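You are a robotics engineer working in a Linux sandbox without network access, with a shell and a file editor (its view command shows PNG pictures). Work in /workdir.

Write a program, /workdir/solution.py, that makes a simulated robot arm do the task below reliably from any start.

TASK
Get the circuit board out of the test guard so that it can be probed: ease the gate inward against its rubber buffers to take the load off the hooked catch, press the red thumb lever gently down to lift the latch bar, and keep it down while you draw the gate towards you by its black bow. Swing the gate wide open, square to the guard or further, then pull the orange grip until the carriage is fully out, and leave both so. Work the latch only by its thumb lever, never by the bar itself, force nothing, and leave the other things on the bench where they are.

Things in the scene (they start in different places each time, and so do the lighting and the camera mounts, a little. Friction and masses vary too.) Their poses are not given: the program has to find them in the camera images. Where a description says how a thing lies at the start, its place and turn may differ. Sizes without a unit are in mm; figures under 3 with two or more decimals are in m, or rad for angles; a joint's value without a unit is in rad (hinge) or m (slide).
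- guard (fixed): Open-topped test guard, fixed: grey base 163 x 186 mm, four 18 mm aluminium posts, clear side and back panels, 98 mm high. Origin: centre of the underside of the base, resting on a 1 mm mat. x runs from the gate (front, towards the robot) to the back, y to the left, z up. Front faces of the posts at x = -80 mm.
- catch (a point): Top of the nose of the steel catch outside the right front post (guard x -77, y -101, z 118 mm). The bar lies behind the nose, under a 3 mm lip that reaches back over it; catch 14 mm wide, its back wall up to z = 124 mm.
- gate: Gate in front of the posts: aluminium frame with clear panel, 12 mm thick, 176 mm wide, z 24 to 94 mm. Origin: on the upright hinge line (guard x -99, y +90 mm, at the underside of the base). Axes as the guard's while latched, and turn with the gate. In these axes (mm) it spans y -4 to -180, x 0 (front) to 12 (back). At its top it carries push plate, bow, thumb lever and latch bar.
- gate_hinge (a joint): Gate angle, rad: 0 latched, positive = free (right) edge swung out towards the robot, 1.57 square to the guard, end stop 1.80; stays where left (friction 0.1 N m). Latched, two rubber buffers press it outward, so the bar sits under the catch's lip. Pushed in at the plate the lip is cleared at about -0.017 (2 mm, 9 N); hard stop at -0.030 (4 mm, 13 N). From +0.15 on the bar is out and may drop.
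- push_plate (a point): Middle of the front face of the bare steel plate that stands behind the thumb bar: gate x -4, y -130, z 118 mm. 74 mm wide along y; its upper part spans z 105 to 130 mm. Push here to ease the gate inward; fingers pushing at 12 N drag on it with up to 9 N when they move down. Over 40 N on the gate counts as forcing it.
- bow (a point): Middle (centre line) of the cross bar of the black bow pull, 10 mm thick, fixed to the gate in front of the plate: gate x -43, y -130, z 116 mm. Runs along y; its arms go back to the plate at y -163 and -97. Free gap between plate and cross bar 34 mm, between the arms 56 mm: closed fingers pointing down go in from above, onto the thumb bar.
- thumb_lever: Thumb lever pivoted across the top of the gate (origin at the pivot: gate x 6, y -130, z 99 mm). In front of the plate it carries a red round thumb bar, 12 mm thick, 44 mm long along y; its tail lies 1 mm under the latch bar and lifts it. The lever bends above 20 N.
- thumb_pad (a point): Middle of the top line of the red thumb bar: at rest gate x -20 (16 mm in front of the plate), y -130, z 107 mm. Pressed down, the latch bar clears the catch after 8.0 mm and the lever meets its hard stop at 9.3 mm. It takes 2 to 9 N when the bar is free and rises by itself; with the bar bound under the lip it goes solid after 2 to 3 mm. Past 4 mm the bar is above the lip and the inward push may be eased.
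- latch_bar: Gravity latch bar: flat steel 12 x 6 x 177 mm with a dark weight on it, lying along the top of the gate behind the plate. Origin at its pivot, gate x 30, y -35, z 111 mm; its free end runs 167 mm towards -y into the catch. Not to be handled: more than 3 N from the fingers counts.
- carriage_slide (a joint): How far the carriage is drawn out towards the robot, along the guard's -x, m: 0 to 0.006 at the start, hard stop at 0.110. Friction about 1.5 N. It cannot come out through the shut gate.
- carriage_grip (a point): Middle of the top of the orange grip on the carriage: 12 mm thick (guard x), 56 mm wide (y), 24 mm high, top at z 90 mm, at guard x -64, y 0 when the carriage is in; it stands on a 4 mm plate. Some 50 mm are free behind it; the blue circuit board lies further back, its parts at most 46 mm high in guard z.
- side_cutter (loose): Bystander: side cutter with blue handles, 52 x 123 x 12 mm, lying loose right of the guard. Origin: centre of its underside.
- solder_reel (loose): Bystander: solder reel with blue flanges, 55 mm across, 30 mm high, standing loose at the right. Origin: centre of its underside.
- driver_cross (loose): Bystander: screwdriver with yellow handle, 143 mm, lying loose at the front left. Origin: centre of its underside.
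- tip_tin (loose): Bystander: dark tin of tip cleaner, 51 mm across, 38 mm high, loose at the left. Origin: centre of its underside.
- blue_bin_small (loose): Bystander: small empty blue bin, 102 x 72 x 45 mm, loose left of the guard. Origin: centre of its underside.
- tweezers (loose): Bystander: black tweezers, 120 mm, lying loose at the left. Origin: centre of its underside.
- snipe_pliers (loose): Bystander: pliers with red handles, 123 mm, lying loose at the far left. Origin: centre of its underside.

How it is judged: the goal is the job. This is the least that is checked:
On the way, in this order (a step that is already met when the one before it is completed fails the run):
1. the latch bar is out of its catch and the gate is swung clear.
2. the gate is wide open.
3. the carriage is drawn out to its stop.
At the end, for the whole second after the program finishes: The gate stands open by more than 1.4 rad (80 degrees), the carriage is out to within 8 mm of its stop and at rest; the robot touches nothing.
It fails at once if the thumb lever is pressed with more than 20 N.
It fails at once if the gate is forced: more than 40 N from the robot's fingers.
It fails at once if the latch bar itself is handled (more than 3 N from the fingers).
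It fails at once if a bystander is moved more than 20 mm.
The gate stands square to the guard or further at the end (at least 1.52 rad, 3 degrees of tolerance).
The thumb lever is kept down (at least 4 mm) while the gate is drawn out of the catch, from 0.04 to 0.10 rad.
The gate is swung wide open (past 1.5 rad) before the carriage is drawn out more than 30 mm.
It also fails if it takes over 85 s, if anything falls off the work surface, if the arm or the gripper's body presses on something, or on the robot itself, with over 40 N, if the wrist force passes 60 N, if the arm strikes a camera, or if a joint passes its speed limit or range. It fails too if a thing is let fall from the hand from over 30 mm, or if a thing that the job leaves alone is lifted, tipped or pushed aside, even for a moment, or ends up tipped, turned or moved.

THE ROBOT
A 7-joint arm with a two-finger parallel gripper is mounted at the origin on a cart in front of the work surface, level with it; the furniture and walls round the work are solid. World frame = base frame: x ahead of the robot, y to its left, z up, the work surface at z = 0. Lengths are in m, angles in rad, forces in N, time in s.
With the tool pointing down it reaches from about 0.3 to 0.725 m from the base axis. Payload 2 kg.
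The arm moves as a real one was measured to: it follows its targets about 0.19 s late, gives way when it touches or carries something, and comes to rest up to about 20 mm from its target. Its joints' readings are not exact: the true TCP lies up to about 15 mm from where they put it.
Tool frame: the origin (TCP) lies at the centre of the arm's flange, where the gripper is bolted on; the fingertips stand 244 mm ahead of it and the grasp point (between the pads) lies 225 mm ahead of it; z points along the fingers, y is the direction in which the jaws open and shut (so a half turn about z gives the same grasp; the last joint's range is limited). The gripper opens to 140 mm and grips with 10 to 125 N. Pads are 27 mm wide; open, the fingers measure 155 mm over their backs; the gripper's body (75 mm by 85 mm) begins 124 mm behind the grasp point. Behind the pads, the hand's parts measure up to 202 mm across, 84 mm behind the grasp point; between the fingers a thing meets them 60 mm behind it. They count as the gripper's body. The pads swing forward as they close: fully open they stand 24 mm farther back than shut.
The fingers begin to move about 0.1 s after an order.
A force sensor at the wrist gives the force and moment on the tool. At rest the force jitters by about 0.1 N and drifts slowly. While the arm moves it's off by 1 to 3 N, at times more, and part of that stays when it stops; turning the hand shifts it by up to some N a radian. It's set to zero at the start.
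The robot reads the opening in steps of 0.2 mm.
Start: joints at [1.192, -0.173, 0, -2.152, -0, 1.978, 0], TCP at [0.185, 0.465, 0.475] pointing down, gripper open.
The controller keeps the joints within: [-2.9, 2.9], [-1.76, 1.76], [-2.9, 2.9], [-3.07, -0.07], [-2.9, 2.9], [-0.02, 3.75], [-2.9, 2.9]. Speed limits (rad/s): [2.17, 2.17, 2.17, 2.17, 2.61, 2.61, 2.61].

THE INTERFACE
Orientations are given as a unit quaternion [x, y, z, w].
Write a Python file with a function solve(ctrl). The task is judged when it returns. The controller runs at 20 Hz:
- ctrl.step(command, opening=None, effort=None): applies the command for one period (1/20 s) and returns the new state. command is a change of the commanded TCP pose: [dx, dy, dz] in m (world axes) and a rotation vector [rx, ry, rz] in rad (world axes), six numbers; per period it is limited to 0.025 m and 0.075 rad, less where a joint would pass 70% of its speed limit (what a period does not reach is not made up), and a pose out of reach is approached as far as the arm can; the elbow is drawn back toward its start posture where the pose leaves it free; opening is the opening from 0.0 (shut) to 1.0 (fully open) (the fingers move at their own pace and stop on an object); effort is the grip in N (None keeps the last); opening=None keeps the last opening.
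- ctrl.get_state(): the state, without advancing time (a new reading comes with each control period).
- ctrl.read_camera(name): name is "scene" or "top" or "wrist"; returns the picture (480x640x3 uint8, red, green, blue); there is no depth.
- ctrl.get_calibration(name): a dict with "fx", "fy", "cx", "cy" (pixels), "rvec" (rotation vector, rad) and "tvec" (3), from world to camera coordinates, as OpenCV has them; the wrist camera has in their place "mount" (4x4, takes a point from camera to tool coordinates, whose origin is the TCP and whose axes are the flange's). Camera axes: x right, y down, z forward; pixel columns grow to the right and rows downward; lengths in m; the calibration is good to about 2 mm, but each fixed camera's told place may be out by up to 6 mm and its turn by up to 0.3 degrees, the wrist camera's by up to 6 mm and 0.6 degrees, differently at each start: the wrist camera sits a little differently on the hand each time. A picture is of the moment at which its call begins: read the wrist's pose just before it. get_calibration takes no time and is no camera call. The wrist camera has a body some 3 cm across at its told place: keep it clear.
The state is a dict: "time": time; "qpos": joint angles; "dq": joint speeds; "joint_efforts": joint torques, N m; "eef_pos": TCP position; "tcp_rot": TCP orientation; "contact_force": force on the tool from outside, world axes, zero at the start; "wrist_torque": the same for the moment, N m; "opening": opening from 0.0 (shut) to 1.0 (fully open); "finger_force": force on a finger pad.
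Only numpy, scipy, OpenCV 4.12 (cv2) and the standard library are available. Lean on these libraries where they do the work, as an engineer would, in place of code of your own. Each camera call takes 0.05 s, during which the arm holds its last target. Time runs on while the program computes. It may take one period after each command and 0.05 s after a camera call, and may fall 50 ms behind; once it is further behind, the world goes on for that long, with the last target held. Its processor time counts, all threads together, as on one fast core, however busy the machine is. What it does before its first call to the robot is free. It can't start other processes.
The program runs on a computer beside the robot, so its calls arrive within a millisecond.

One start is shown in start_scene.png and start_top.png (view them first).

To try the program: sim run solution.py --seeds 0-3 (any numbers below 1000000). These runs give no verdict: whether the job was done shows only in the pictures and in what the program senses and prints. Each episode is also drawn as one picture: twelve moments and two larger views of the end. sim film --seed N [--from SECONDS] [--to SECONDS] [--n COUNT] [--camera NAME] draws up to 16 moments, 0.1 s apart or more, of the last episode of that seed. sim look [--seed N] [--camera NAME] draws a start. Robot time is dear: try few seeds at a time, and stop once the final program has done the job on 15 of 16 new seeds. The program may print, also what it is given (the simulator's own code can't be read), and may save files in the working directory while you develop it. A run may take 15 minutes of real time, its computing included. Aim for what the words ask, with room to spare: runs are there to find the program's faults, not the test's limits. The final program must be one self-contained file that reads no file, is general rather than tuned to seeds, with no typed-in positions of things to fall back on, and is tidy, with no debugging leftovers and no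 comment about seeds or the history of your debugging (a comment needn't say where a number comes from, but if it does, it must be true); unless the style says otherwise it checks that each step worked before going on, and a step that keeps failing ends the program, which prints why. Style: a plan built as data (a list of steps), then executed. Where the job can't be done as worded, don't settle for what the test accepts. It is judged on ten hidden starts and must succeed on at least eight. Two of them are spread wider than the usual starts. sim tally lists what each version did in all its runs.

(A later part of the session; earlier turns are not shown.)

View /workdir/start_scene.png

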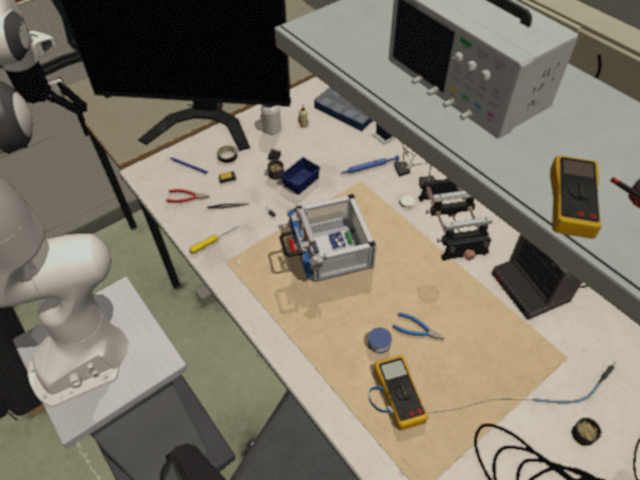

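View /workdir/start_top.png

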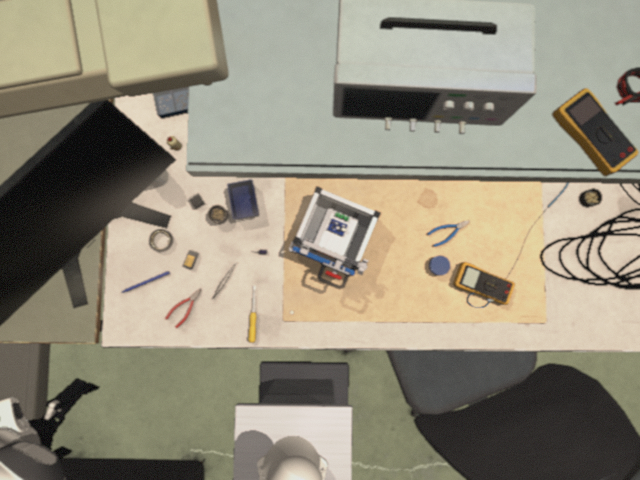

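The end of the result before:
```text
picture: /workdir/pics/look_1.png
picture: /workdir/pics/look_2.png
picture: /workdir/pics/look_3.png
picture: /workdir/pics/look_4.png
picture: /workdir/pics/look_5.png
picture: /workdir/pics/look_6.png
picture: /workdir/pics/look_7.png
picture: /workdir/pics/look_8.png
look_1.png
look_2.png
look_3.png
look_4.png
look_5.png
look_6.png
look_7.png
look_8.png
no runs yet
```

```bash
cd /workdir; python3 -c "
import cv2,numpy as np
I=[cv2.imread(f'pics/look_{i}.png') for i in range(1,9)]
print([i.shape for i in I])
cv2.imwrite('m.png',np.vstack([np.hstack(I[0:3]),np.hstack(I[3:6])]))
"
```

View /workdir/m.png

View /workdir/pics/look_7.png

```text
[(480, 640, 3), (480, 640, 3), (480, 640, 3), (480, 640, 3), (480, 640, 3), (480, 640, 3), (480, 640, 3), (480, 640, 3)]
```

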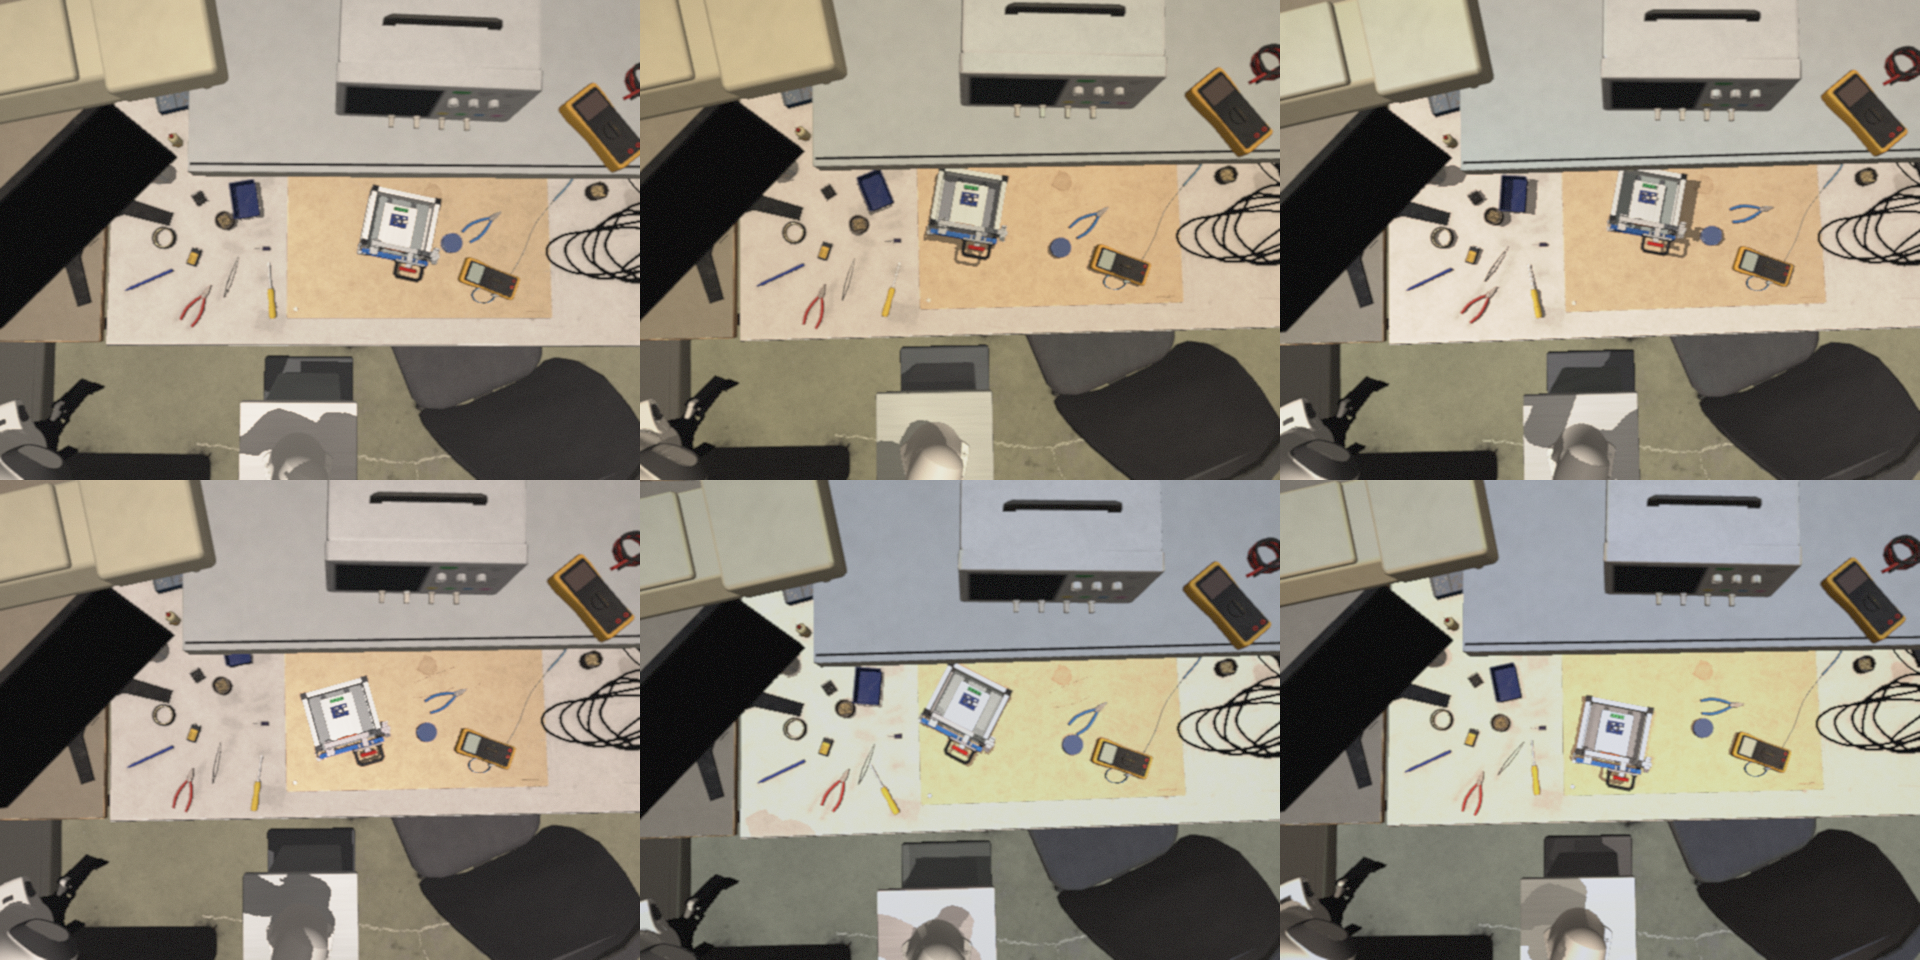

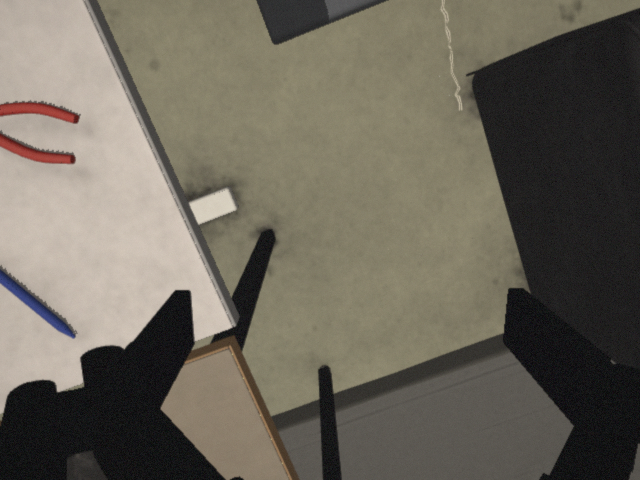

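```bash
cd /workdir; mkdir -p d; cat > p0.py <<'E'
import numpy as np, cv2, pickle, time
def solve(ctrl):
    np.set_printoptions(precision=4,suppress=True)
    s=ctrl.get_state(); print(s)
    out={}
    for n in ('scene','top','wrist'):
        c=ctrl.get_calibration(n); print(n,c)
        out[n]=(c,ctrl.read_camera(n))
    for i in range(30):
        s=ctrl.step([0]*6,0.0)
    print(s)
    out['shut']=ctrl.read_camera('wrist')
    k=int(time.time()*1000)
    pickle.dump(out,open(f'/workdir/d/p0_{k}.pkl','wb'))
    cv2.imwrite('/workdir/d/shut.png',out['shut'][...,::-1])
E
sim run p0.py --seeds 0; ls d
```

```text
seed 0: ran (3.0 s)
  peaks (forces smoothed over 0.04 s; joint_speed as a share of its limit): {'wrist_N': 0.31, 'joint_speed': 0.0}
  printed:
    {'time': 0.0, 'qpos': array([ 1.192 , -0.1706,  0.    , -2.1526, -0.    ,  1.9784,  0.    ]), 'dq': array([-0.0037, -0.0016, -0.0032, -0.0005,  0.0015,  0.0059,  0.0005]), 'joint_efforts': array([ -0.02  , -26.2535,  -0.1821,  24.1953,   0.6478,   2.6309,
            -0.0275]), 'eef_pos': array([0.185 , 0.4648, 0.4733]), 'tcp_rot': array([ 0.8276,  0.5613, -0.0015,  0.001 ]), 'contact_force': array([0., 0., 0.]), 'wrist_torque': array([-0.0015, -0.001 , -0.0023]), 'finger_force': 0.0, 'opening': 0.9999428571428571}
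    scene {'fx': 557.9861890824591, 'fy': 557.9861890824591, 'cx': 320.09152075400755, 'cy': 234.70942072724975, 'rvec': array([ 2.3451, -0.7896,  0.2514]), 'tvec': array([-0.5267,  0.2634,  1.3289])}
    top {'fx': 502.43812343310753, 'fy': 502.43812343310753, 'cx': 330.94775214488425, 'cy': 235.4566586626477, 'rvec': array([ 2.1845, -2.1786,  0.0885]), 'tvec': array([-0.0875,  0.6088,  1.362 ])}
    wrist {'fx': 474.896726154685, 'fy': 474.896726154685, 'cx': 318.38202017251626, 'cy': 239.28135047722003, 'mount': array([[ 0.0015,  0.9691,  0.2466, -0.0814],
           [-1.    ,  0.0016, -0.0002,  0.0119],
           [-0.0006, -0.2466,  0.9691,  0.0196],
           [ 0.    ,  0.    ,  0.    ,  1.    ]])}
    {'time': 1.65, 'qpos': array([ 1.192 , -0.1705,  0.    , -2.1526,  0.    ,  1.9784, -0.    ]), 'dq': array([ 0.0013,  0.0004,  0.0009,  0.0003, -0.0024,  0.0013, -0.0016]), 'joint_efforts': array([ -0.0006, -26.2466,  -0.2058,  24.179 ,   0.6647,   2.611 ,
            -0.0459]), 'eef_pos': array([0.185 , 0.4648, 0.4733]), 'tcp_rot': array([ 0.8276,  0.5613, -0.0015,  0.001 ]), 'contact_force': array([0.0697, 0.0838, 0.0425]), 'wrist_torque': array([ 0.0028, -0.0035, -0.    ]), 'finger_force': 0.0, 'opening': 0.0}
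seed 0 drawn, picture: /workdir/pics/film_1_0.png
1 run
p0_1799217616483.pkl
shut.png
```

View /workdir/d/shut.png

View /workdir/pics/film_1_0.png

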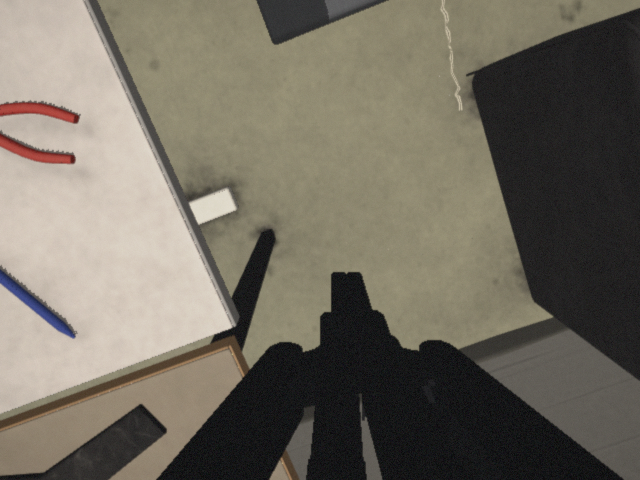

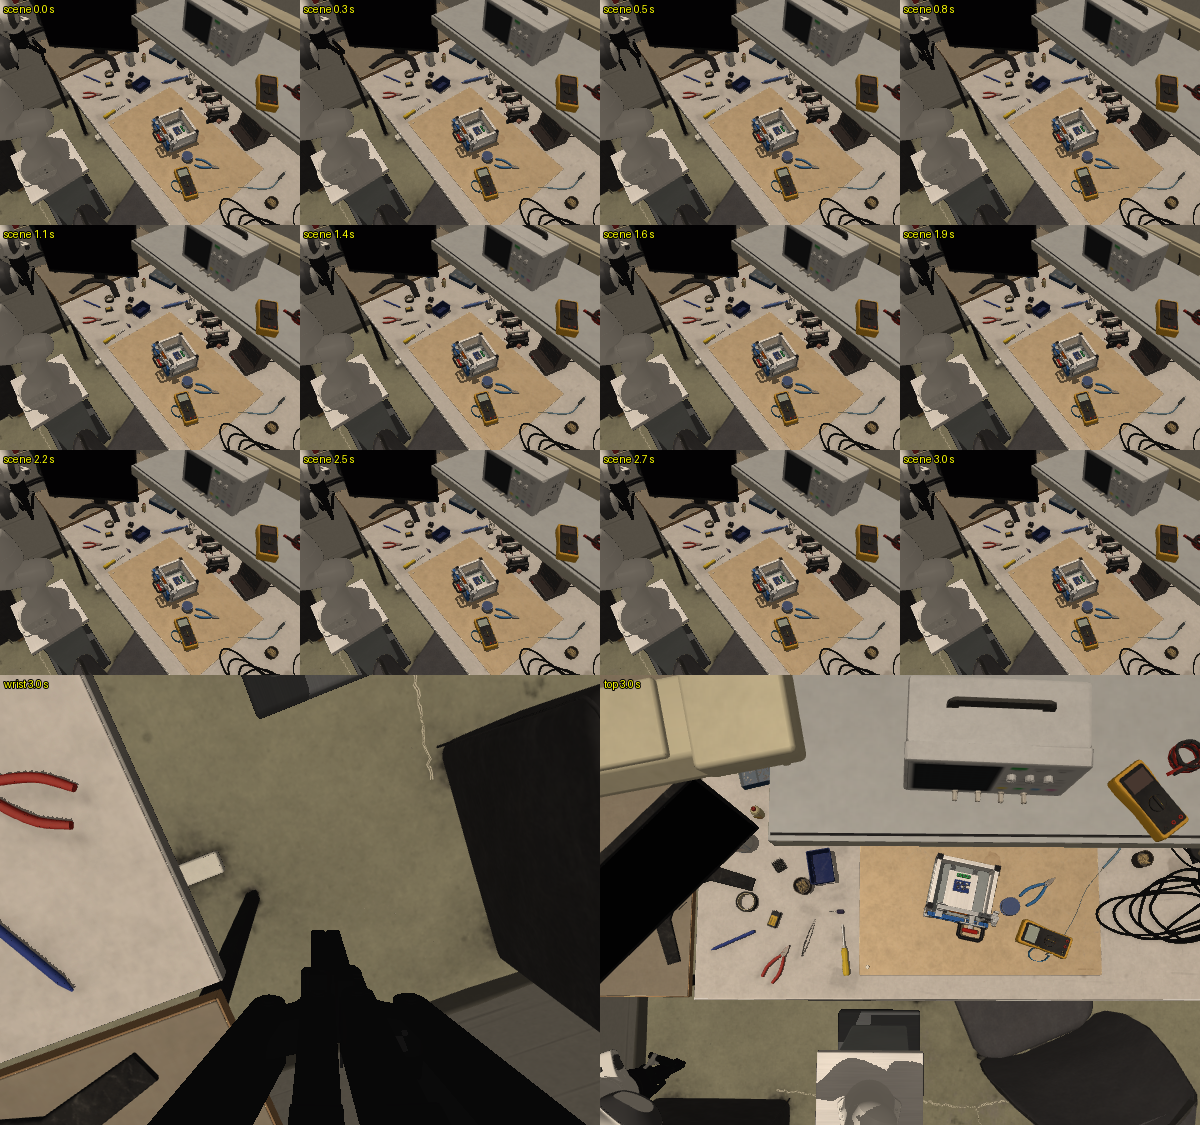

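```bash
cd /workdir; cat > t.py <<'E'
import pickle,glob,cv2,numpy as np
np.set_printoptions(precision=3,suppress=True)
o=pickle.load(open(glob.glob('d/p0_*')[0],'rb'))
def cam(c):
    R=cv2.Rodrigues(c['rvec'])[0];K=np.array([[c['fx'],0,c['cx']],[0,c['fy'],c['cy']],[0,0,1]]);return K,R,c['tvec']
P={}
for n in('scene','top'):
    K,R,t=cam(o[n][0]);print(n,-R.T@t);P[n]=K@np.c_[R,t]
def bp(n,u,z):
    K,R,t=cam(o[n][0]);C=-R.T@t;d=R.T@np.linalg.solve(K,[*u,1]);return C+d*(z-C[2])/d[2]
def tri(a,b):
    X=cv2.triangulatePoints(P['scene'],P['top'],np.array(a,float),np.array(b,float));return (X[:3]/X[3]).T
print(bp('top',(407,270),.107),bp('top',(376,188),.099),bp('top',(437,198),.099))
print('shelf',tri((277,27),(190,163)),'mon',tri((290,104),(176,157)))
for u in [(335,273),(335,248),(378,243),(368,272),(320,268),(338,298)]: print(bp('top',u,.107))
cv2.imwrite('a.png',o['scene'][1][...,::-1])
a=cv2.resize(o['top'][1][160:310,330:480,::-1],None,fx=6,fy=6,interpolation=cv2.INTER_CUBIC)
b=cv2.resize(o['scene'][1][200:350,290:440,::-1],None,fx=6,fy=6,interpolation=cv2.INTER_CUBIC)
cv2.imwrite('m.png',np.hstack([a,b]))
E
python3 t.py
```

View /workdir/m.png

```text
scene [ 0.063 -0.84   1.185]
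top [ 0.499 -0.084  1.406]
[ 0.514 -0.282  0.107] [ 0.729 -0.204  0.099] [ 0.703 -0.364  0.099]
shelf [[0.695 0.183 0.485]] mon [[0.794 0.317 0.136]]
[ 0.505 -0.096  0.107]
[ 0.57  -0.096  0.107]
[ 0.583 -0.208  0.107]
[ 0.508 -0.181  0.107]
[ 0.518 -0.058  0.107]
[ 0.441 -0.104  0.107]
```

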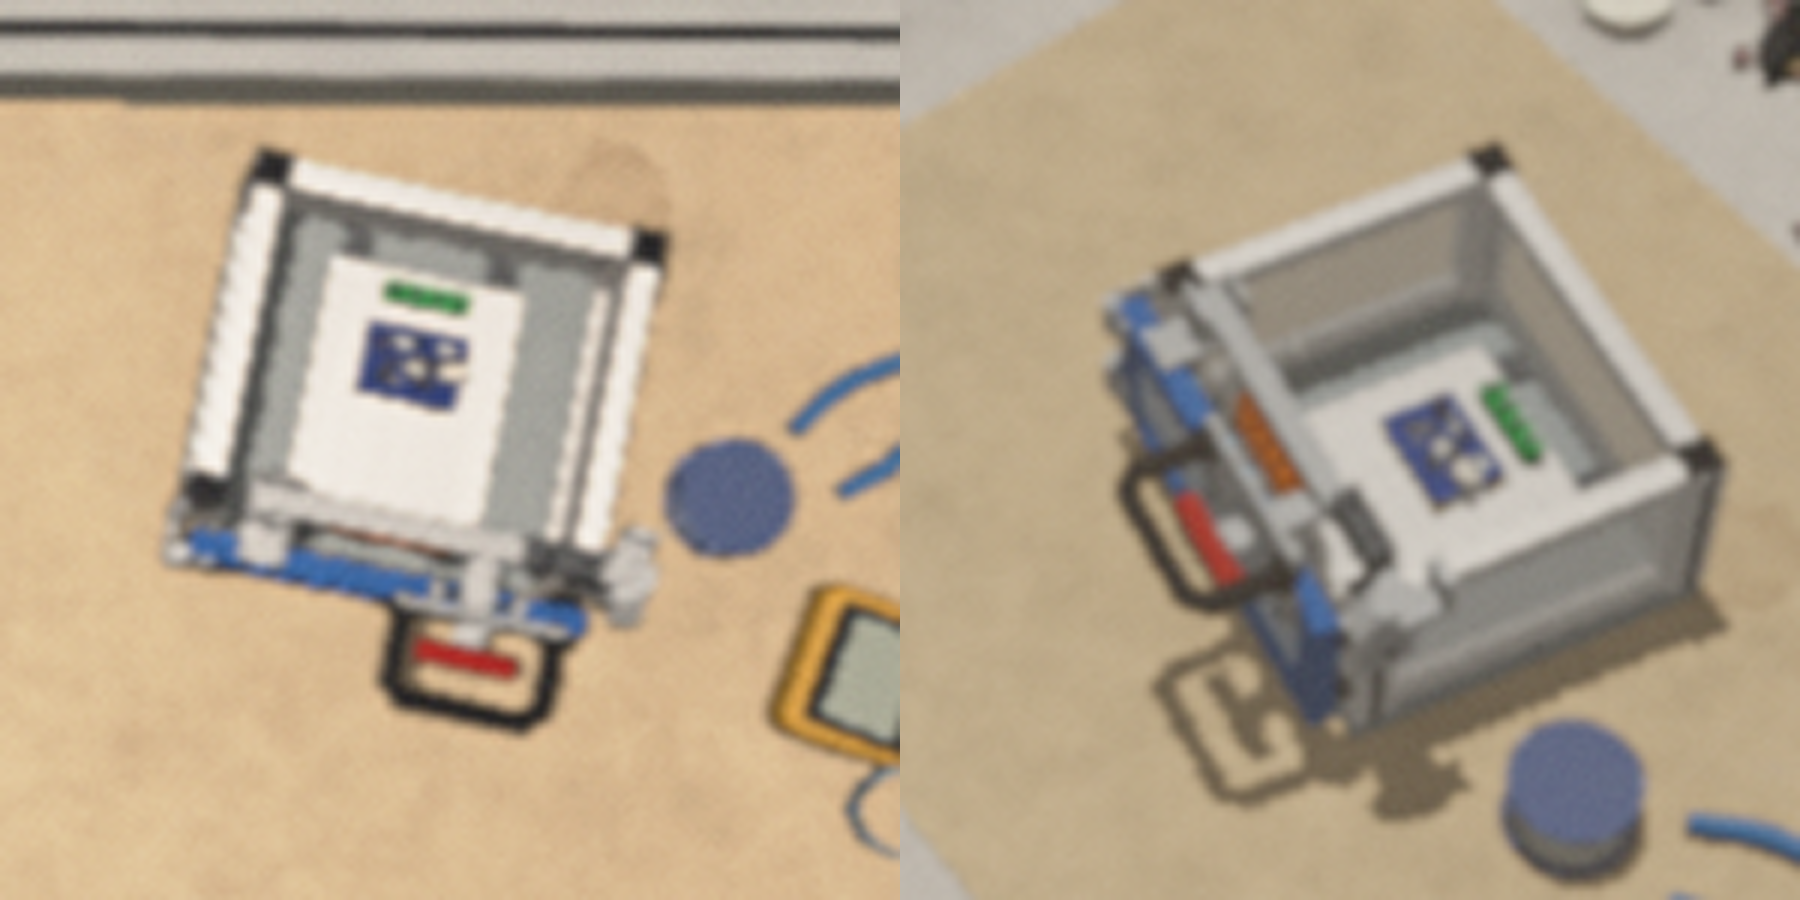

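```bash
cd /workdir; cat > p1.py <<'E'
import numpy as np, cv2, pickle, time
from scipy.spatial.transform import Rotation as Ro
def down(yaw): return Ro.from_euler('z',yaw)*Ro.from_euler('x',np.pi)
def solve(ctrl):
    np.set_printoptions(precision=4,suppress=True)
    s=ctrl.get_state(); p=s['eef_pos'].copy(); R=Ro.from_quat(s['tcp_rot'])
    log=[];pics=[]
    cal={n:ctrl.get_calibration(n) for n in('scene','top','wrist')}
    def step(dp,dr):
        nonlocal p,R,s
        s=ctrl.step(np.r_[dp,dr],0.0); p=p+dp;R=Ro.from_rotvec(dr)*R
        log.append((s,p.copy(),R.as_quat()))
    def go(q,yaw,T,hold=20):
        dp=np.array(q)-p; dr=(down(yaw)*R.inv()).as_rotvec(); n=int(T*20)
        u=np.linspace(0,1,n+1); u=np.diff(u*u*(3-2*u))
        for k in u: step(dp*k,dr*k)
        for i in range(hold): step(np.zeros(3),np.zeros(3))
        print(s['time'],'err',(s['eef_pos']-p)*1e3,(Ro.from_quat(s['tcp_rot'])*R.inv()).as_rotvec(),'F',s['contact_force'])
    def pic():
        pics.append((ctrl.get_state(),ctrl.read_camera('wrist')))
    y=-0.17
    go([.514,-.282,.46],y,4);pic()
    go([.56,-.282,.46],y,1);pic()
    go([.514,-.282,.42],y,1);pic()
    go([.514,-.282,.40],y,1);pic()
    for d in np.eye(3):
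        for sg in (1,-1):
            for i in range(40): step(d*sg*.00025,np.zeros(3))
            for i in range(10): step(np.zeros(3),np.zeros(3))
    go([.45,-.282,.42],y,1);pic()
    go([.45,-.282,.42],y-1.57,2);pic()
    pickle.dump((cal,log,pics),open('/workdir/d/p1.pkl','wb'))
E
sim run p1.py --seeds 0; python3 -c "
import pickle,cv2,numpy as np
cal,log,pics=pickle.load(open('d/p1.pkl','rb'))
I=[p[1][...,::-1] for p in pics]
cv2.imwrite('m.png',np.vstack([np.hstack(I[0:3]),np.hstack(I[3:6])]))
"; python3 -c "import matplotlib"
```

View /workdir/m.png

```text
seed 0: ran (32.6 s)
  peaks (forces smoothed over 0.04 s; joint_speed as a share of its limit): {'wrist_N': 0.71, 'joint_speed': 0.45}
  printed:
    5.0 err [-2.5524  2.8211 -4.9283] [-0.0093 -0.0141 -0.0089] F [ 1.7467 -2.4705 -0.1583]
    7.05 err [-3.4895  1.5358 -4.6322] [-0.0072 -0.0147  0.022 ] F [ 1.8126 -2.3832 -0.018 ]
    9.1 err [ 6.4819 -2.3223 -4.8176] [ 0.0204  0.0082 -0.0067] F [ 1.925  -2.4262  0.034 ]
    11.15 err [ 2.2982 -0.2063 -1.25  ] [ 0.0199  0.0043 -0.0041] F [ 2.1421 -2.4359 -0.0593]
    28.2 err [ 7.3001 -0.2201 -4.2215] [ 0.0176 -0.0001 -0.0205] F [ 1.9081 -2.3904 -0.1598]
    31.25 err [ 5.2606 -3.4701 -4.2552] [ 0.0169 -0.      0.0186] F [-0.0387 -5.0696 -0.1854]
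seed 0 drawn, picture: /workdir/pics/film_2_0.png
1 run
Traceback (most recent call last):
  File "<string>", line 1, in <module>
    import matplotlib
ModuleNotFoundError: No module named 'matplotlib'
```

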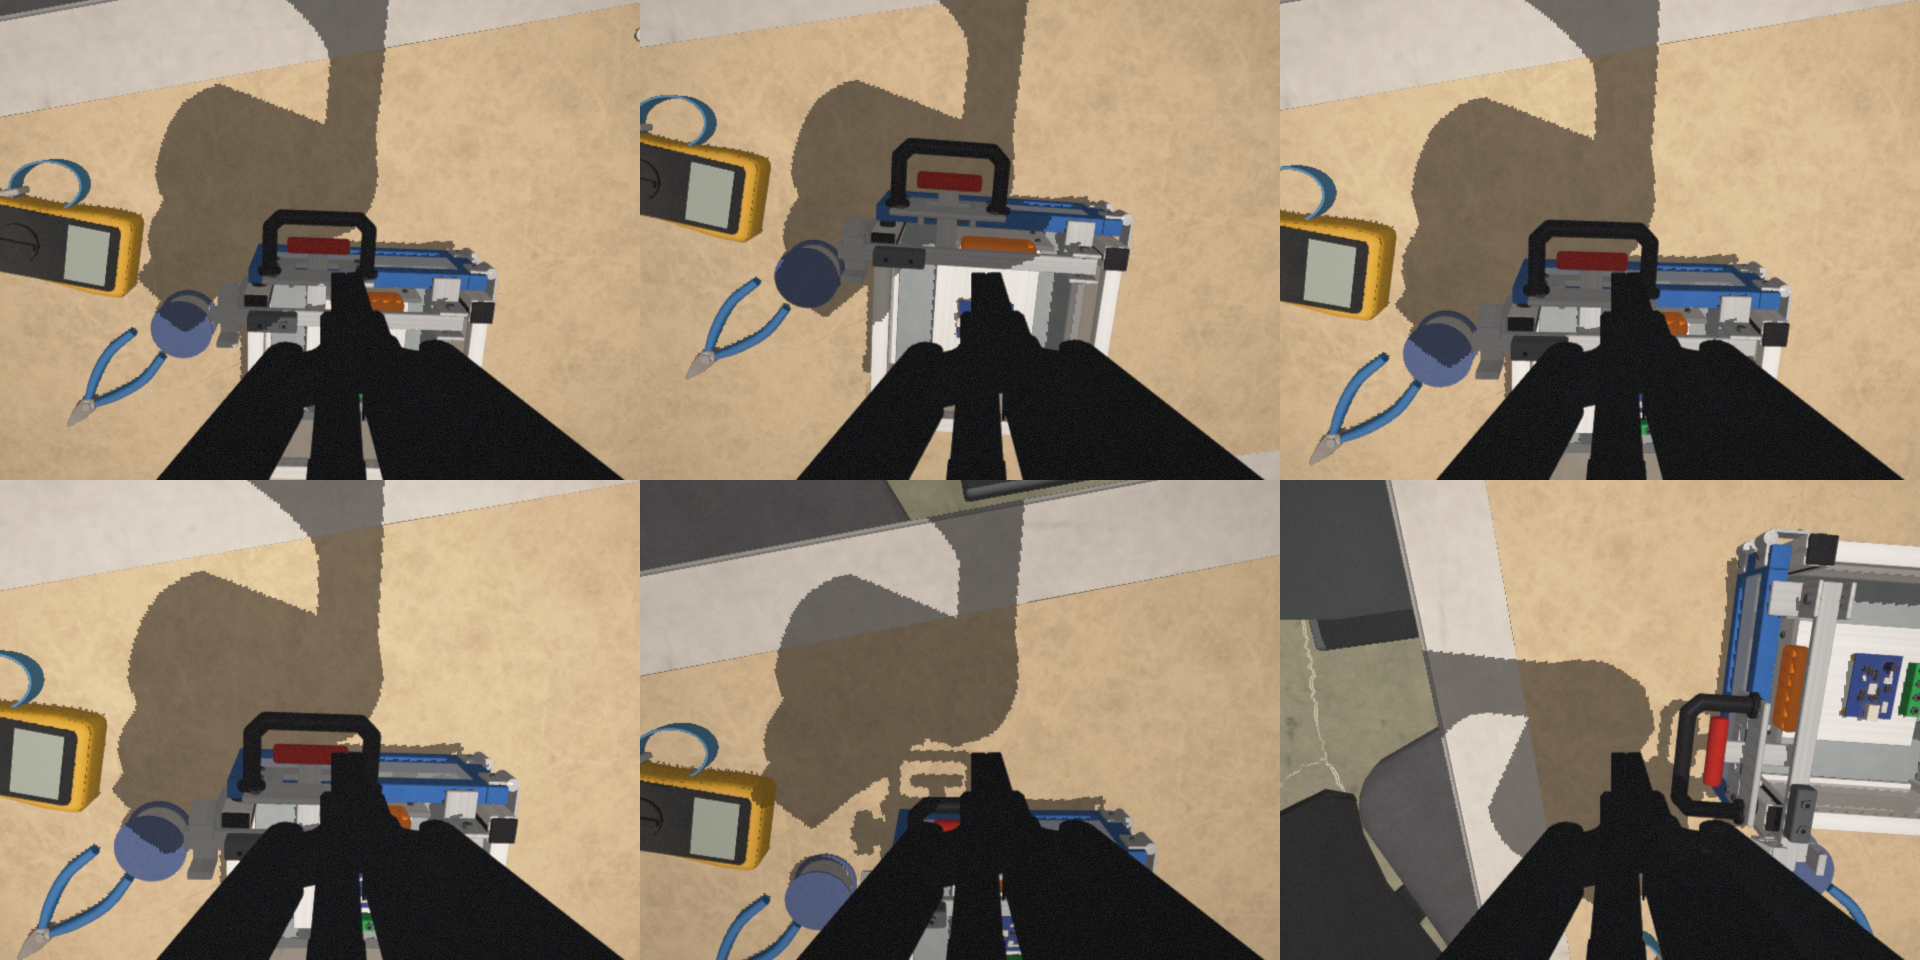

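```bash
cd /workdir; cat > t.py <<'E'
import pickle,cv2,numpy as np
from scipy.spatial.transform import Rotation as Ro
np.set_printoptions(precision=2,suppress=True,linewidth=200)
cal,log,pics=pickle.load(open('d/p1.pkl','rb'))
for s,p,q in log[215:530:4]:
    R=Ro.from_quat(s['tcp_rot']);Rc=Ro.from_quat(q)
    o=np.array([.514,-.282,.156])
    print('%.2f'%s['time'],(p+Rc.apply([0,0,.244])-o)*1e3,(s['eef_pos']+R.apply([0,0,.244])-o)*1e3,(R*Rc.inv()).as_rotvec()*1e3,s['contact_force'],s['qpos']*1e3)
I=[cv2.resize(pics[k][1][a:a+200,200:520,::-1],None,fx=3,fy=3,interpolation=cv2.INTER_CUBIC) for k,a in((1,120),(3,200))]
I=np.hstack(I);cv2.imwrite('m.png',np.vstack([I,(255*(I/255.)**.5).astype('u1')]))
E
python3 t.py
```

View /workdir/m.png

```text
10.95 [ 0. -0. -0.] [ 1.27  4.66 -1.18] [19.86  4.31 -4.34] [ 2.16 -2.44  0.15] [ -440.43   153.52   -64.   -1955.24    29.01  2094.94  -344.1 ]
11.15 [ 0. -0. -0.] [ 1.26  4.66 -1.2 ] [19.93  4.3  -4.06] [ 2.14 -2.44 -0.06] [ -443.16   153.52   -61.19 -1955.25    28.6   2094.95  -344.11]
11.40 [ 1. -0. -0.] [ 1.33  4.7  -1.19] [19.98  4.16 -3.72] [ 1.94 -2.55  0.28] [ -445.82   153.52   -58.33 -1955.23    28.23  2095.06  -344.1 ]
11.60 [ 2. -0. -0.] [ 1.63  5.07 -1.18] [20.05  3.83 -2.86] [ 1.93 -2.4   0.06] [ -447.59   153.51   -55.78 -1955.24    28.04  2095.35  -344.11]
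11.80 [ 3. -0. -0.] [ 2.    5.48 -1.16] [20.04  3.44 -1.85] [ 2.32 -2.38  0.12] [ -449.19   153.51   -53.24 -1955.23    27.81  2095.72  -344.1 ]
12.00 [ 4. -0. -0.] [ 2.32  5.84 -1.15] [20.06  3.09 -0.97] [ 2.32 -2.49 -0.1 ] [ -450.71   153.52   -50.91 -1955.24    27.62  2096.06  -344.1 ]
12.20 [ 5. -0. -0.] [ 2.64  6.21 -1.13] [20.05  2.74 -0.04] [ 2.34 -2.48 -0.05] [ -452.05   153.51   -48.74 -1955.25    27.43  2096.4   -344.12]
12.40 [ 6. -0. -0.] [ 2.97  6.56 -1.11] [20.04  2.36  0.78] [ 1.89 -2.28 -0.01] [ -453.26   153.51   -46.75 -1955.26    27.29  2096.76  -344.12]
12.60 [ 7. -0. -0.] [ 3.31  6.92 -1.07] [20.    1.98  1.65] [ 2.42 -2.29  0.04] [ -454.27   153.51   -44.9  -1955.23    27.15  2097.1   -344.11]
12.80 [ 8. -0. -0.] [ 3.63  7.28 -1.06] [19.99  1.65  2.48] [ 2.23 -2.09  0.01] [ -455.2    153.52   -43.18 -1955.24    27.03  2097.44  -344.1 ]
13.00 [ 9. -0. -0.] [ 3.97  7.64 -1.07] [19.95  1.3   3.35] [ 2.32 -2.48 -0.06] [ -455.96   153.59   -41.59 -1955.24    26.91  2097.86  -344.11]
13.20 [10. -0. -0.] [ 4.32  7.98 -1.35] [19.98  1.11  4.16] [ 2.26 -2.35  0.22] [ -456.64   154.16   -40.13 -1955.24    26.83  2098.59  -344.12]
13.40 [10. -0. -0.] [ 4.61  8.27 -1.71] [20.04  1.09  4.88] [ 1.87 -2.52  0.01] [ -457.24   154.87   -38.83 -1955.25    26.72  2099.31  -344.12]
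13.60 [10. -0. -0.] [ 4.65  8.28 -1.78] [20.06  1.09  5.01] [ 1.74 -2.54  0.1 ] [ -458.09   155.01   -37.9  -1955.23    26.58  2099.44  -344.1 ]
13.80 [ 9.5 -0.  -0. ] [ 4.62  8.23 -1.79] [20.06  1.1   5.  ] [ 1.75 -2.56  0.05] [ -459.02   155.02   -37.05 -1955.24    26.42  2099.46  -344.11]
14.00 [ 8.5 -0.  -0. ] [ 4.5   8.03 -1.8 ] [20.    1.15  4.8 ] [ 1.89 -2.28  0.13] [ -459.98   155.02   -36.4  -1955.24    26.21  2099.44  -344.11]
14.20 [ 7.5 -0.  -0. ] [ 4.26  7.57 -1.81] [19.89  1.22  4.09] [ 1.89 -2.28  0.03] [ -461.23   155.04   -35.96 -1955.24    25.99  2099.45  -344.11]
14.40 [ 6.5 -0.  -0. ] [ 4.03  7.13 -1.8 ] [19.8   1.24  3.41] [ 1.96 -2.51 -0.06] [ -462.42   155.02   -35.53 -1955.25    25.79  2099.46  -344.1 ]
14.60 [ 5.5 -0.  -0. ] [ 3.81  6.72 -1.8 ] [19.71  1.28  2.77] [ 1.88 -2.3   0.1 ] [ -463.55   155.02   -35.14 -1955.25    25.6   2099.47  -344.1 ]
14.80 [ 4.5 -0.  -0. ] [ 3.59  6.31 -1.8 ] [19.62  1.33  2.15] [ 1.84 -2.52 -0.14] [ -464.64   155.02   -34.77 -1955.24    25.42  2099.45  -344.11]
15.00 [ 3.5 -0.  -0. ] [ 3.36  5.89 -1.8 ] [19.52  1.39  1.5 ] [ 1.87 -2.48 -0.22] [ -465.72   155.02   -34.44 -1955.24    25.22  2099.45  -344.11]
15.20 [ 2.5 -0.  -0. ] [ 3.13  5.48 -1.81] [19.44  1.45  0.85] [ 1.73 -2.67  0.03] [ -466.77   155.03   -34.13 -1955.26    25.05  2099.46  -344.11]
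15.40 [ 1.5 -0.  -0. ] [ 2.91  5.05 -1.81] [19.35  1.49  0.17] [ 1.88 -2.57 -0.07] [ -467.81   155.04   -33.83 -1955.25    24.87  2099.45  -344.1 ]
15.60 [ 0.5 -0.  -0. ] [ 2.68  4.63 -1.8 ] [19.25  1.51 -0.5 ] [ 1.92 -2.93  0.02] [ -468.84   155.01   -33.56 -1955.25    24.71  2099.45  -344.1 ]
15.80 [ 0. -0. -0.] [ 2.45  4.21 -1.82] [19.17  1.58 -1.15] [ 2.08 -2.38 -0.29] [ -469.84   155.04   -33.3  -1955.25    24.53  2099.46  -344.11]
16.00 [ 0. -0. -0.] [ 2.35  4.   -1.81] [19.15  1.57 -1.49] [ 2.13 -2.31 -0.13] [ -470.62   155.03   -32.9  -1955.24    24.44  2099.45  -344.1 ]
16.20 [ 0. -0. -0.] [ 2.37  4.05 -1.81] [19.17  1.57 -1.34] [ 2.02 -2.36 -0.24] [ -471.06   155.03   -32.35 -1955.24    24.37  2099.45  -344.11]
16.40 [ 0.  1. -0.] [ 2.43  4.17 -1.82] [19.23  1.55 -1.11] [ 1.74 -2.46 -0.17] [ -471.4    155.03   -31.78 -1955.25    24.34  2099.46  -344.11]
16.60 [ 0.  2. -0.] [ 2.71  4.86 -1.89] [19.48  1.61  0.09] [ 2.11 -2.35 -0.02] [ -471.42   155.03   -30.55 -1955.39    24.34  2099.44  -344.12]
16.80 [ 0.  3. -0.] [ 2.87  5.71 -2.15] [19.93  2.01  1.43] [ 2.13 -2.24 -0.23] [ -471.42   155.02   -29.19 -1955.97    24.35  2099.45  -344.12]
17.00 [ 0.  4. -0.] [ 2.95  6.55 -2.45] [20.43  2.52  2.68] [ 2.09 -2.62 -0.1 ] [ -471.4    155.03   -27.94 -1956.63    24.35  2099.45  -344.12]
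17.20 [ 0.  5. -0.] [ 3.04  7.35 -2.73] [20.88  2.99  3.88] [ 2.11 -2.61 -0.02] [ -471.41   155.02   -26.69 -1957.25    24.33  2099.45  -344.1 ]
17.40 [ 0.  6. -0.] [ 3.13  8.13 -3.01] [21.34  3.45  5.08] [ 1.83 -2.75 -0.1 ] [ -471.42   155.01   -25.48 -1957.86    24.34  2099.46  -344.11]
17.60 [ 0.  7. -0.] [ 3.21  8.94 -3.29] [21.8   3.92  6.3 ] [ 1.78 -2.94 -0.68] [ -471.41   155.01   -24.25 -1958.49    24.34  2099.45  -344.11]
17.80 [ 0.  8. -0.] [ 3.29  9.73 -3.58] [22.27  4.41  7.47] [ 1.72 -2.37 -0.23] [ -471.41   155.03   -23.04 -1959.1     24.34  2099.44  -344.1 ]
18.00 [ 0.  9. -0.] [ 3.38 10.5  -3.86] [22.71  4.85  8.65] [ 1.9  -2.34 -0.01] [ -471.42   155.03   -21.84 -1959.7     24.34  2099.46  -344.11]
18.20 [ 0. 10. -0.] [ 3.44 11.27 -4.14] [23.15  5.33  9.83] [ 1.96 -2.56 -0.32] [ -471.4    155.02   -20.67 -1960.31    24.33  2099.45  -344.12]
18.40 [ 0. 10. -0.] [ 3.5  11.94 -4.38] [23.55  5.74 10.83] [ 2.18 -2.69 -0.23] [ -471.41   155.03   -19.65 -1960.84    24.33  2099.44  -344.12]
18.60 [ 0. 10. -0.] [ 3.49 12.02 -4.42] [23.62  5.8  10.91] [ 1.88 -2.75  0.13] [ -471.41   155.02   -19.54 -1960.94    24.35  2099.45  -344.11]
18.80 [ 0.   9.5 -0. ] [ 3.5  12.02 -4.42] [23.6   5.8  10.95] [ 2.03 -2.8  -0.38] [ -471.42   155.02   -19.52 -1960.93    24.33  2099.45  -344.12]
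19.00 [ 0.   8.5 -0. ] [ 3.5  12.02 -4.42] [23.62  5.8  10.92] [ 1.96 -3.   -0.05] [ -471.4    155.03   -19.54 -1960.93    24.35  2099.46  -344.1 ]
19.20 [ 0.   7.5 -0. ] [ 3.52 12.   -4.41] [23.57  5.74 10.91] [ 2.17 -2.88 -0.03] [ -471.42   155.03   -19.54 -1960.93    24.34  2099.54  -344.11]
19.40 [ 0.   6.5 -0. ] [ 3.48 11.76 -4.4 ] [23.47  5.54 10.51] [ 1.86 -2.95 -0.31] [ -471.8    155.02   -19.54 -1960.95    24.34  2099.75  -344.1 ]
19.60 [ 0.   5.5 -0. ] [ 3.2  11.06 -4.37] [23.37  5.34  9.24] [ 2.38 -2.34 -0.08] [ -473.1    155.03   -19.53 -1960.92    24.34  2099.94  -344.12]
19.80 [ 0.   4.5 -0. ] [ 2.88 10.31 -4.35] [23.28  5.16  7.84] [ 2.2  -2.1   0.11] [ -474.48   155.02   -19.53 -1960.91    24.34  2100.12  -344.1 ]
20.00 [ 0.   3.5 -0. ] [ 2.58  9.6  -4.35] [23.09  5.05  6.66] [ 2.19 -2.21  0.16] [ -475.73   155.03   -19.54 -1960.93    24.2   2100.33  -344.1 ]
20.20 [ 0.   2.5 -0. ] [ 2.26  8.87 -4.34] [22.9   4.95  5.48] [ 2.25 -2.28  0.19] [ -477.     155.03   -19.55 -1960.93    24.05  2100.5   -344.12]
20.40 [ 0.   1.5 -0. ] [ 1.96  8.14 -4.32] [22.66  4.82  4.28] [ 2.02 -2.42  0.01] [ -478.29   155.03   -19.54 -1960.93    23.87  2100.71  -344.11]
20.60 [ 0.   0.5 -0. ] [ 1.63  7.39 -4.31] [22.43  4.72  3.09] [ 2.56 -2.41 -0.08] [ -479.58   155.04   -19.54 -1960.93    23.68  2100.91  -344.12]
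20.80 [ 0. -0. -0.] [ 1.32  6.66 -4.28] [22.2   4.61  1.87] [ 2.31 -2.34  0.03] [ -480.88   155.02   -19.53 -1960.93    23.5   2101.09  -344.11]
21.00 [ 0. -0. -0.] [ 1.13  6.27 -4.28] [22.12  4.59  1.21] [ 2.04 -2.36  0.01] [ -481.56   155.03   -19.55 -1960.93    23.43  2101.15  -344.11]
21.20 [ 0. -0. -0.] [ 1.14  6.27 -4.28] [22.12  4.57  1.2 ] [ 2.17 -2.15 -0.07] [ -481.57   155.03   -19.54 -1960.92    23.43  2101.17  -344.11]
21.40 [ 0. -0.  1.] [ 1.14  6.27 -4.27] [22.09  4.57  1.22] [ 2.21 -2.09  0.05] [ -481.57   155.01   -19.53 -1960.94    23.4   2101.17  -344.09]
21.60 [ 0. -0.  2.] [ 1.14  6.27 -4.29] [22.11  4.58  1.23] [ 2.33 -2.35  0.09] [ -481.57   155.04   -19.53 -1960.93    23.42  2101.17  -344.12]
21.80 [ 0. -0.  3.] [ 1.13  6.26 -4.28] [22.08  4.59  1.24] [ 2.26 -2.27 -0.06] [ -481.57   155.02   -19.54 -1960.93    23.39  2101.16  -344.12]
22.00 [ 0. -0.  4.] [ 1.15  6.25 -4.24] [22.05  4.52  1.25] [ 2.08 -2.16  0.07] [ -481.57   154.97   -19.54 -1960.91    23.39  2101.17  -344.12]
22.20 [ 0. -0.  5.] [ 1.28  6.18 -3.73] [21.64  3.76  1.25] [ 2.19 -2.2  -0.18] [ -481.57   154.09   -19.54 -1960.93    23.38  2101.18  -344.11]
22.40 [ 0. -0.  6.] [ 1.53  6.01 -2.79] [20.88  2.34  1.22] [ 2.   -1.99 -0.12] [ -481.6    152.49   -19.56 -1960.92    23.36  2101.17  -344.11]
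22.60 [ 0. -0.  7.] [ 1.77  5.89 -1.9 ] [20.14  1.    1.28] [ 1.97 -2.11 -0.09] [ -481.6    150.96   -19.54 -1960.92    23.32  2101.16  -344.12]
22.80 [ 0. -0.  8.] [ 1.98  5.77 -1.09] [19.49 -0.21  1.29] [ 2.26 -2.09 -0.37] [ -481.6    149.56   -19.54 -1960.93    23.3   2101.16  -344.11]
23.00 [ 0. -0.  9.] [ 2.2   5.64 -0.25] [18.83 -1.47  1.28] [ 2.09 -2.42 -0.05] [ -481.62   148.14   -19.54 -1960.91    23.3   2101.15  -344.1 ]
23.20 [ 0. -0. 10.] [2.42 5.52 0.57] [18.16 -2.72  1.3 ] [ 1.75 -2.28 -0.13] [ -481.62   146.73   -19.54 -1960.92    23.29  2101.16  -344.11]
23.40 [ 0. -0. 10.] [2.62 5.42 1.32] [17.56 -3.85  1.32] [ 2.   -2.31 -0.05] [ -481.63   145.46   -19.53 -1960.92    23.28  2101.16  -344.1 ]
23.60 [ 0. -0. 10.] [2.66 5.39 1.5 ] [17.42 -4.11  1.32] [ 2.01 -2.17 -0.12] [ -481.63   145.16   -19.53 -1960.92    23.27  2101.15  -344.11]
23.80 [ 0.  -0.   9.5] [2.65 5.37 1.5 ] [17.4  -4.11  1.29] [ 1.97 -2.33 -0.03] [ -481.67   145.16   -19.52 -1960.92    23.25  2101.16  -344.1 ]
24.00 [ 0.  -0.   8.5] [2.64 5.33 1.51] [17.38 -4.11  1.26] [ 1.77 -2.35 -0.2 ] [ -481.7    145.14   -19.55 -1960.92    23.23  2101.16  -344.11]
24.20 [ 0.  -0.   7.5] [2.63 5.31 1.5 ] [17.36 -4.11  1.24] [ 2.09 -2.35 -0.14] [ -481.74   145.16   -19.54 -1960.91    23.21  2101.18  -344.11]
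24.40 [ 0.  -0.   6.5] [2.62 5.3  1.5 ] [17.35 -4.09  1.22] [ 2.01 -2.43 -0.26] [ -481.76   145.15   -19.53 -1960.92    23.19  2101.17  -344.11]
24.60 [ 0.  -0.   5.5] [2.59 5.27 1.48] [17.35 -4.05  1.19] [ 2.06 -2.3  -0.14] [ -481.8    145.17   -19.54 -1960.93    23.16  2101.17  -344.11]
24.80 [ 0.  -0.   4.5] [2.59 5.25 1.5 ] [17.32 -4.06  1.17] [ 2.07 -2.03 -0.15] [ -481.84   145.15   -19.53 -1960.92    23.15  2101.16  -344.11]
25.00 [ 0.  -0.   3.5] [2.58 5.24 1.5 ] [17.31 -4.04  1.19] [ 1.84 -2.29 -0.16] [ -481.87   145.15   -19.52 -1960.92    23.12  2101.14  -344.12]
25.20 [ 0.  -0.   2.5] [2.56 5.21 1.49] [17.29 -4.04  1.14] [ 2.01 -2.32 -0.14] [ -481.9    145.16   -19.54 -1960.92    23.1   2101.16  -344.11]
25.40 [ 0.  -0.   1.5] [2.56 5.19 1.49] [17.27 -4.02  1.11] [ 1.96 -2.49 -0.2 ] [ -481.93   145.17   -19.53 -1960.91    23.07  2101.16  -344.1 ]
25.60 [ 0.  -0.   0.5] [2.48 5.19 1.45] [17.32 -3.92  1.08] [ 1.97 -2.54 -0.11] [ -481.97   145.13   -19.55 -1961.06    23.06  2101.16  -344.12]
25.80 [ 0. -0. -0.] [1.95 5.46 0.87] [17.91 -2.81  1.05] [ 1.74 -2.44  0.04] [ -481.99   145.15   -19.54 -1962.3     23.05  2101.15  -344.11]
26.00 [ 0. -0. -0.] [1.6  5.65 0.49] [18.3  -2.06  1.05] [ 2.06 -2.36  0.21] [ -482.     145.15   -19.53 -1963.13    23.02  2101.14  -344.1 ]
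26.20 [ 0. -0. -0.] [1.59 5.64 0.48] [18.3  -2.06  1.04] [ 1.84 -2.5   0.19] [ -482.01   145.14   -19.55 -1963.16    23.02  2101.16  -344.12]
26.40 [-6.66 -0.    2.08] [1.42 5.54 0.37] [18.36 -1.83  0.81] [ 2.04 -2.44  0.44] [ -482.28   145.17   -19.53 -1963.37    22.96  2101.16  -344.12]
26.60 [-22.53  -0.     7.04] [-2.07  4.06 -1.35] [19.67  2.1  -3.47] [ 2.15 -2.54 -0.09] [ -486.98   143.86   -19.52 -1968.81    22.03  2101.18  -344.11]
```

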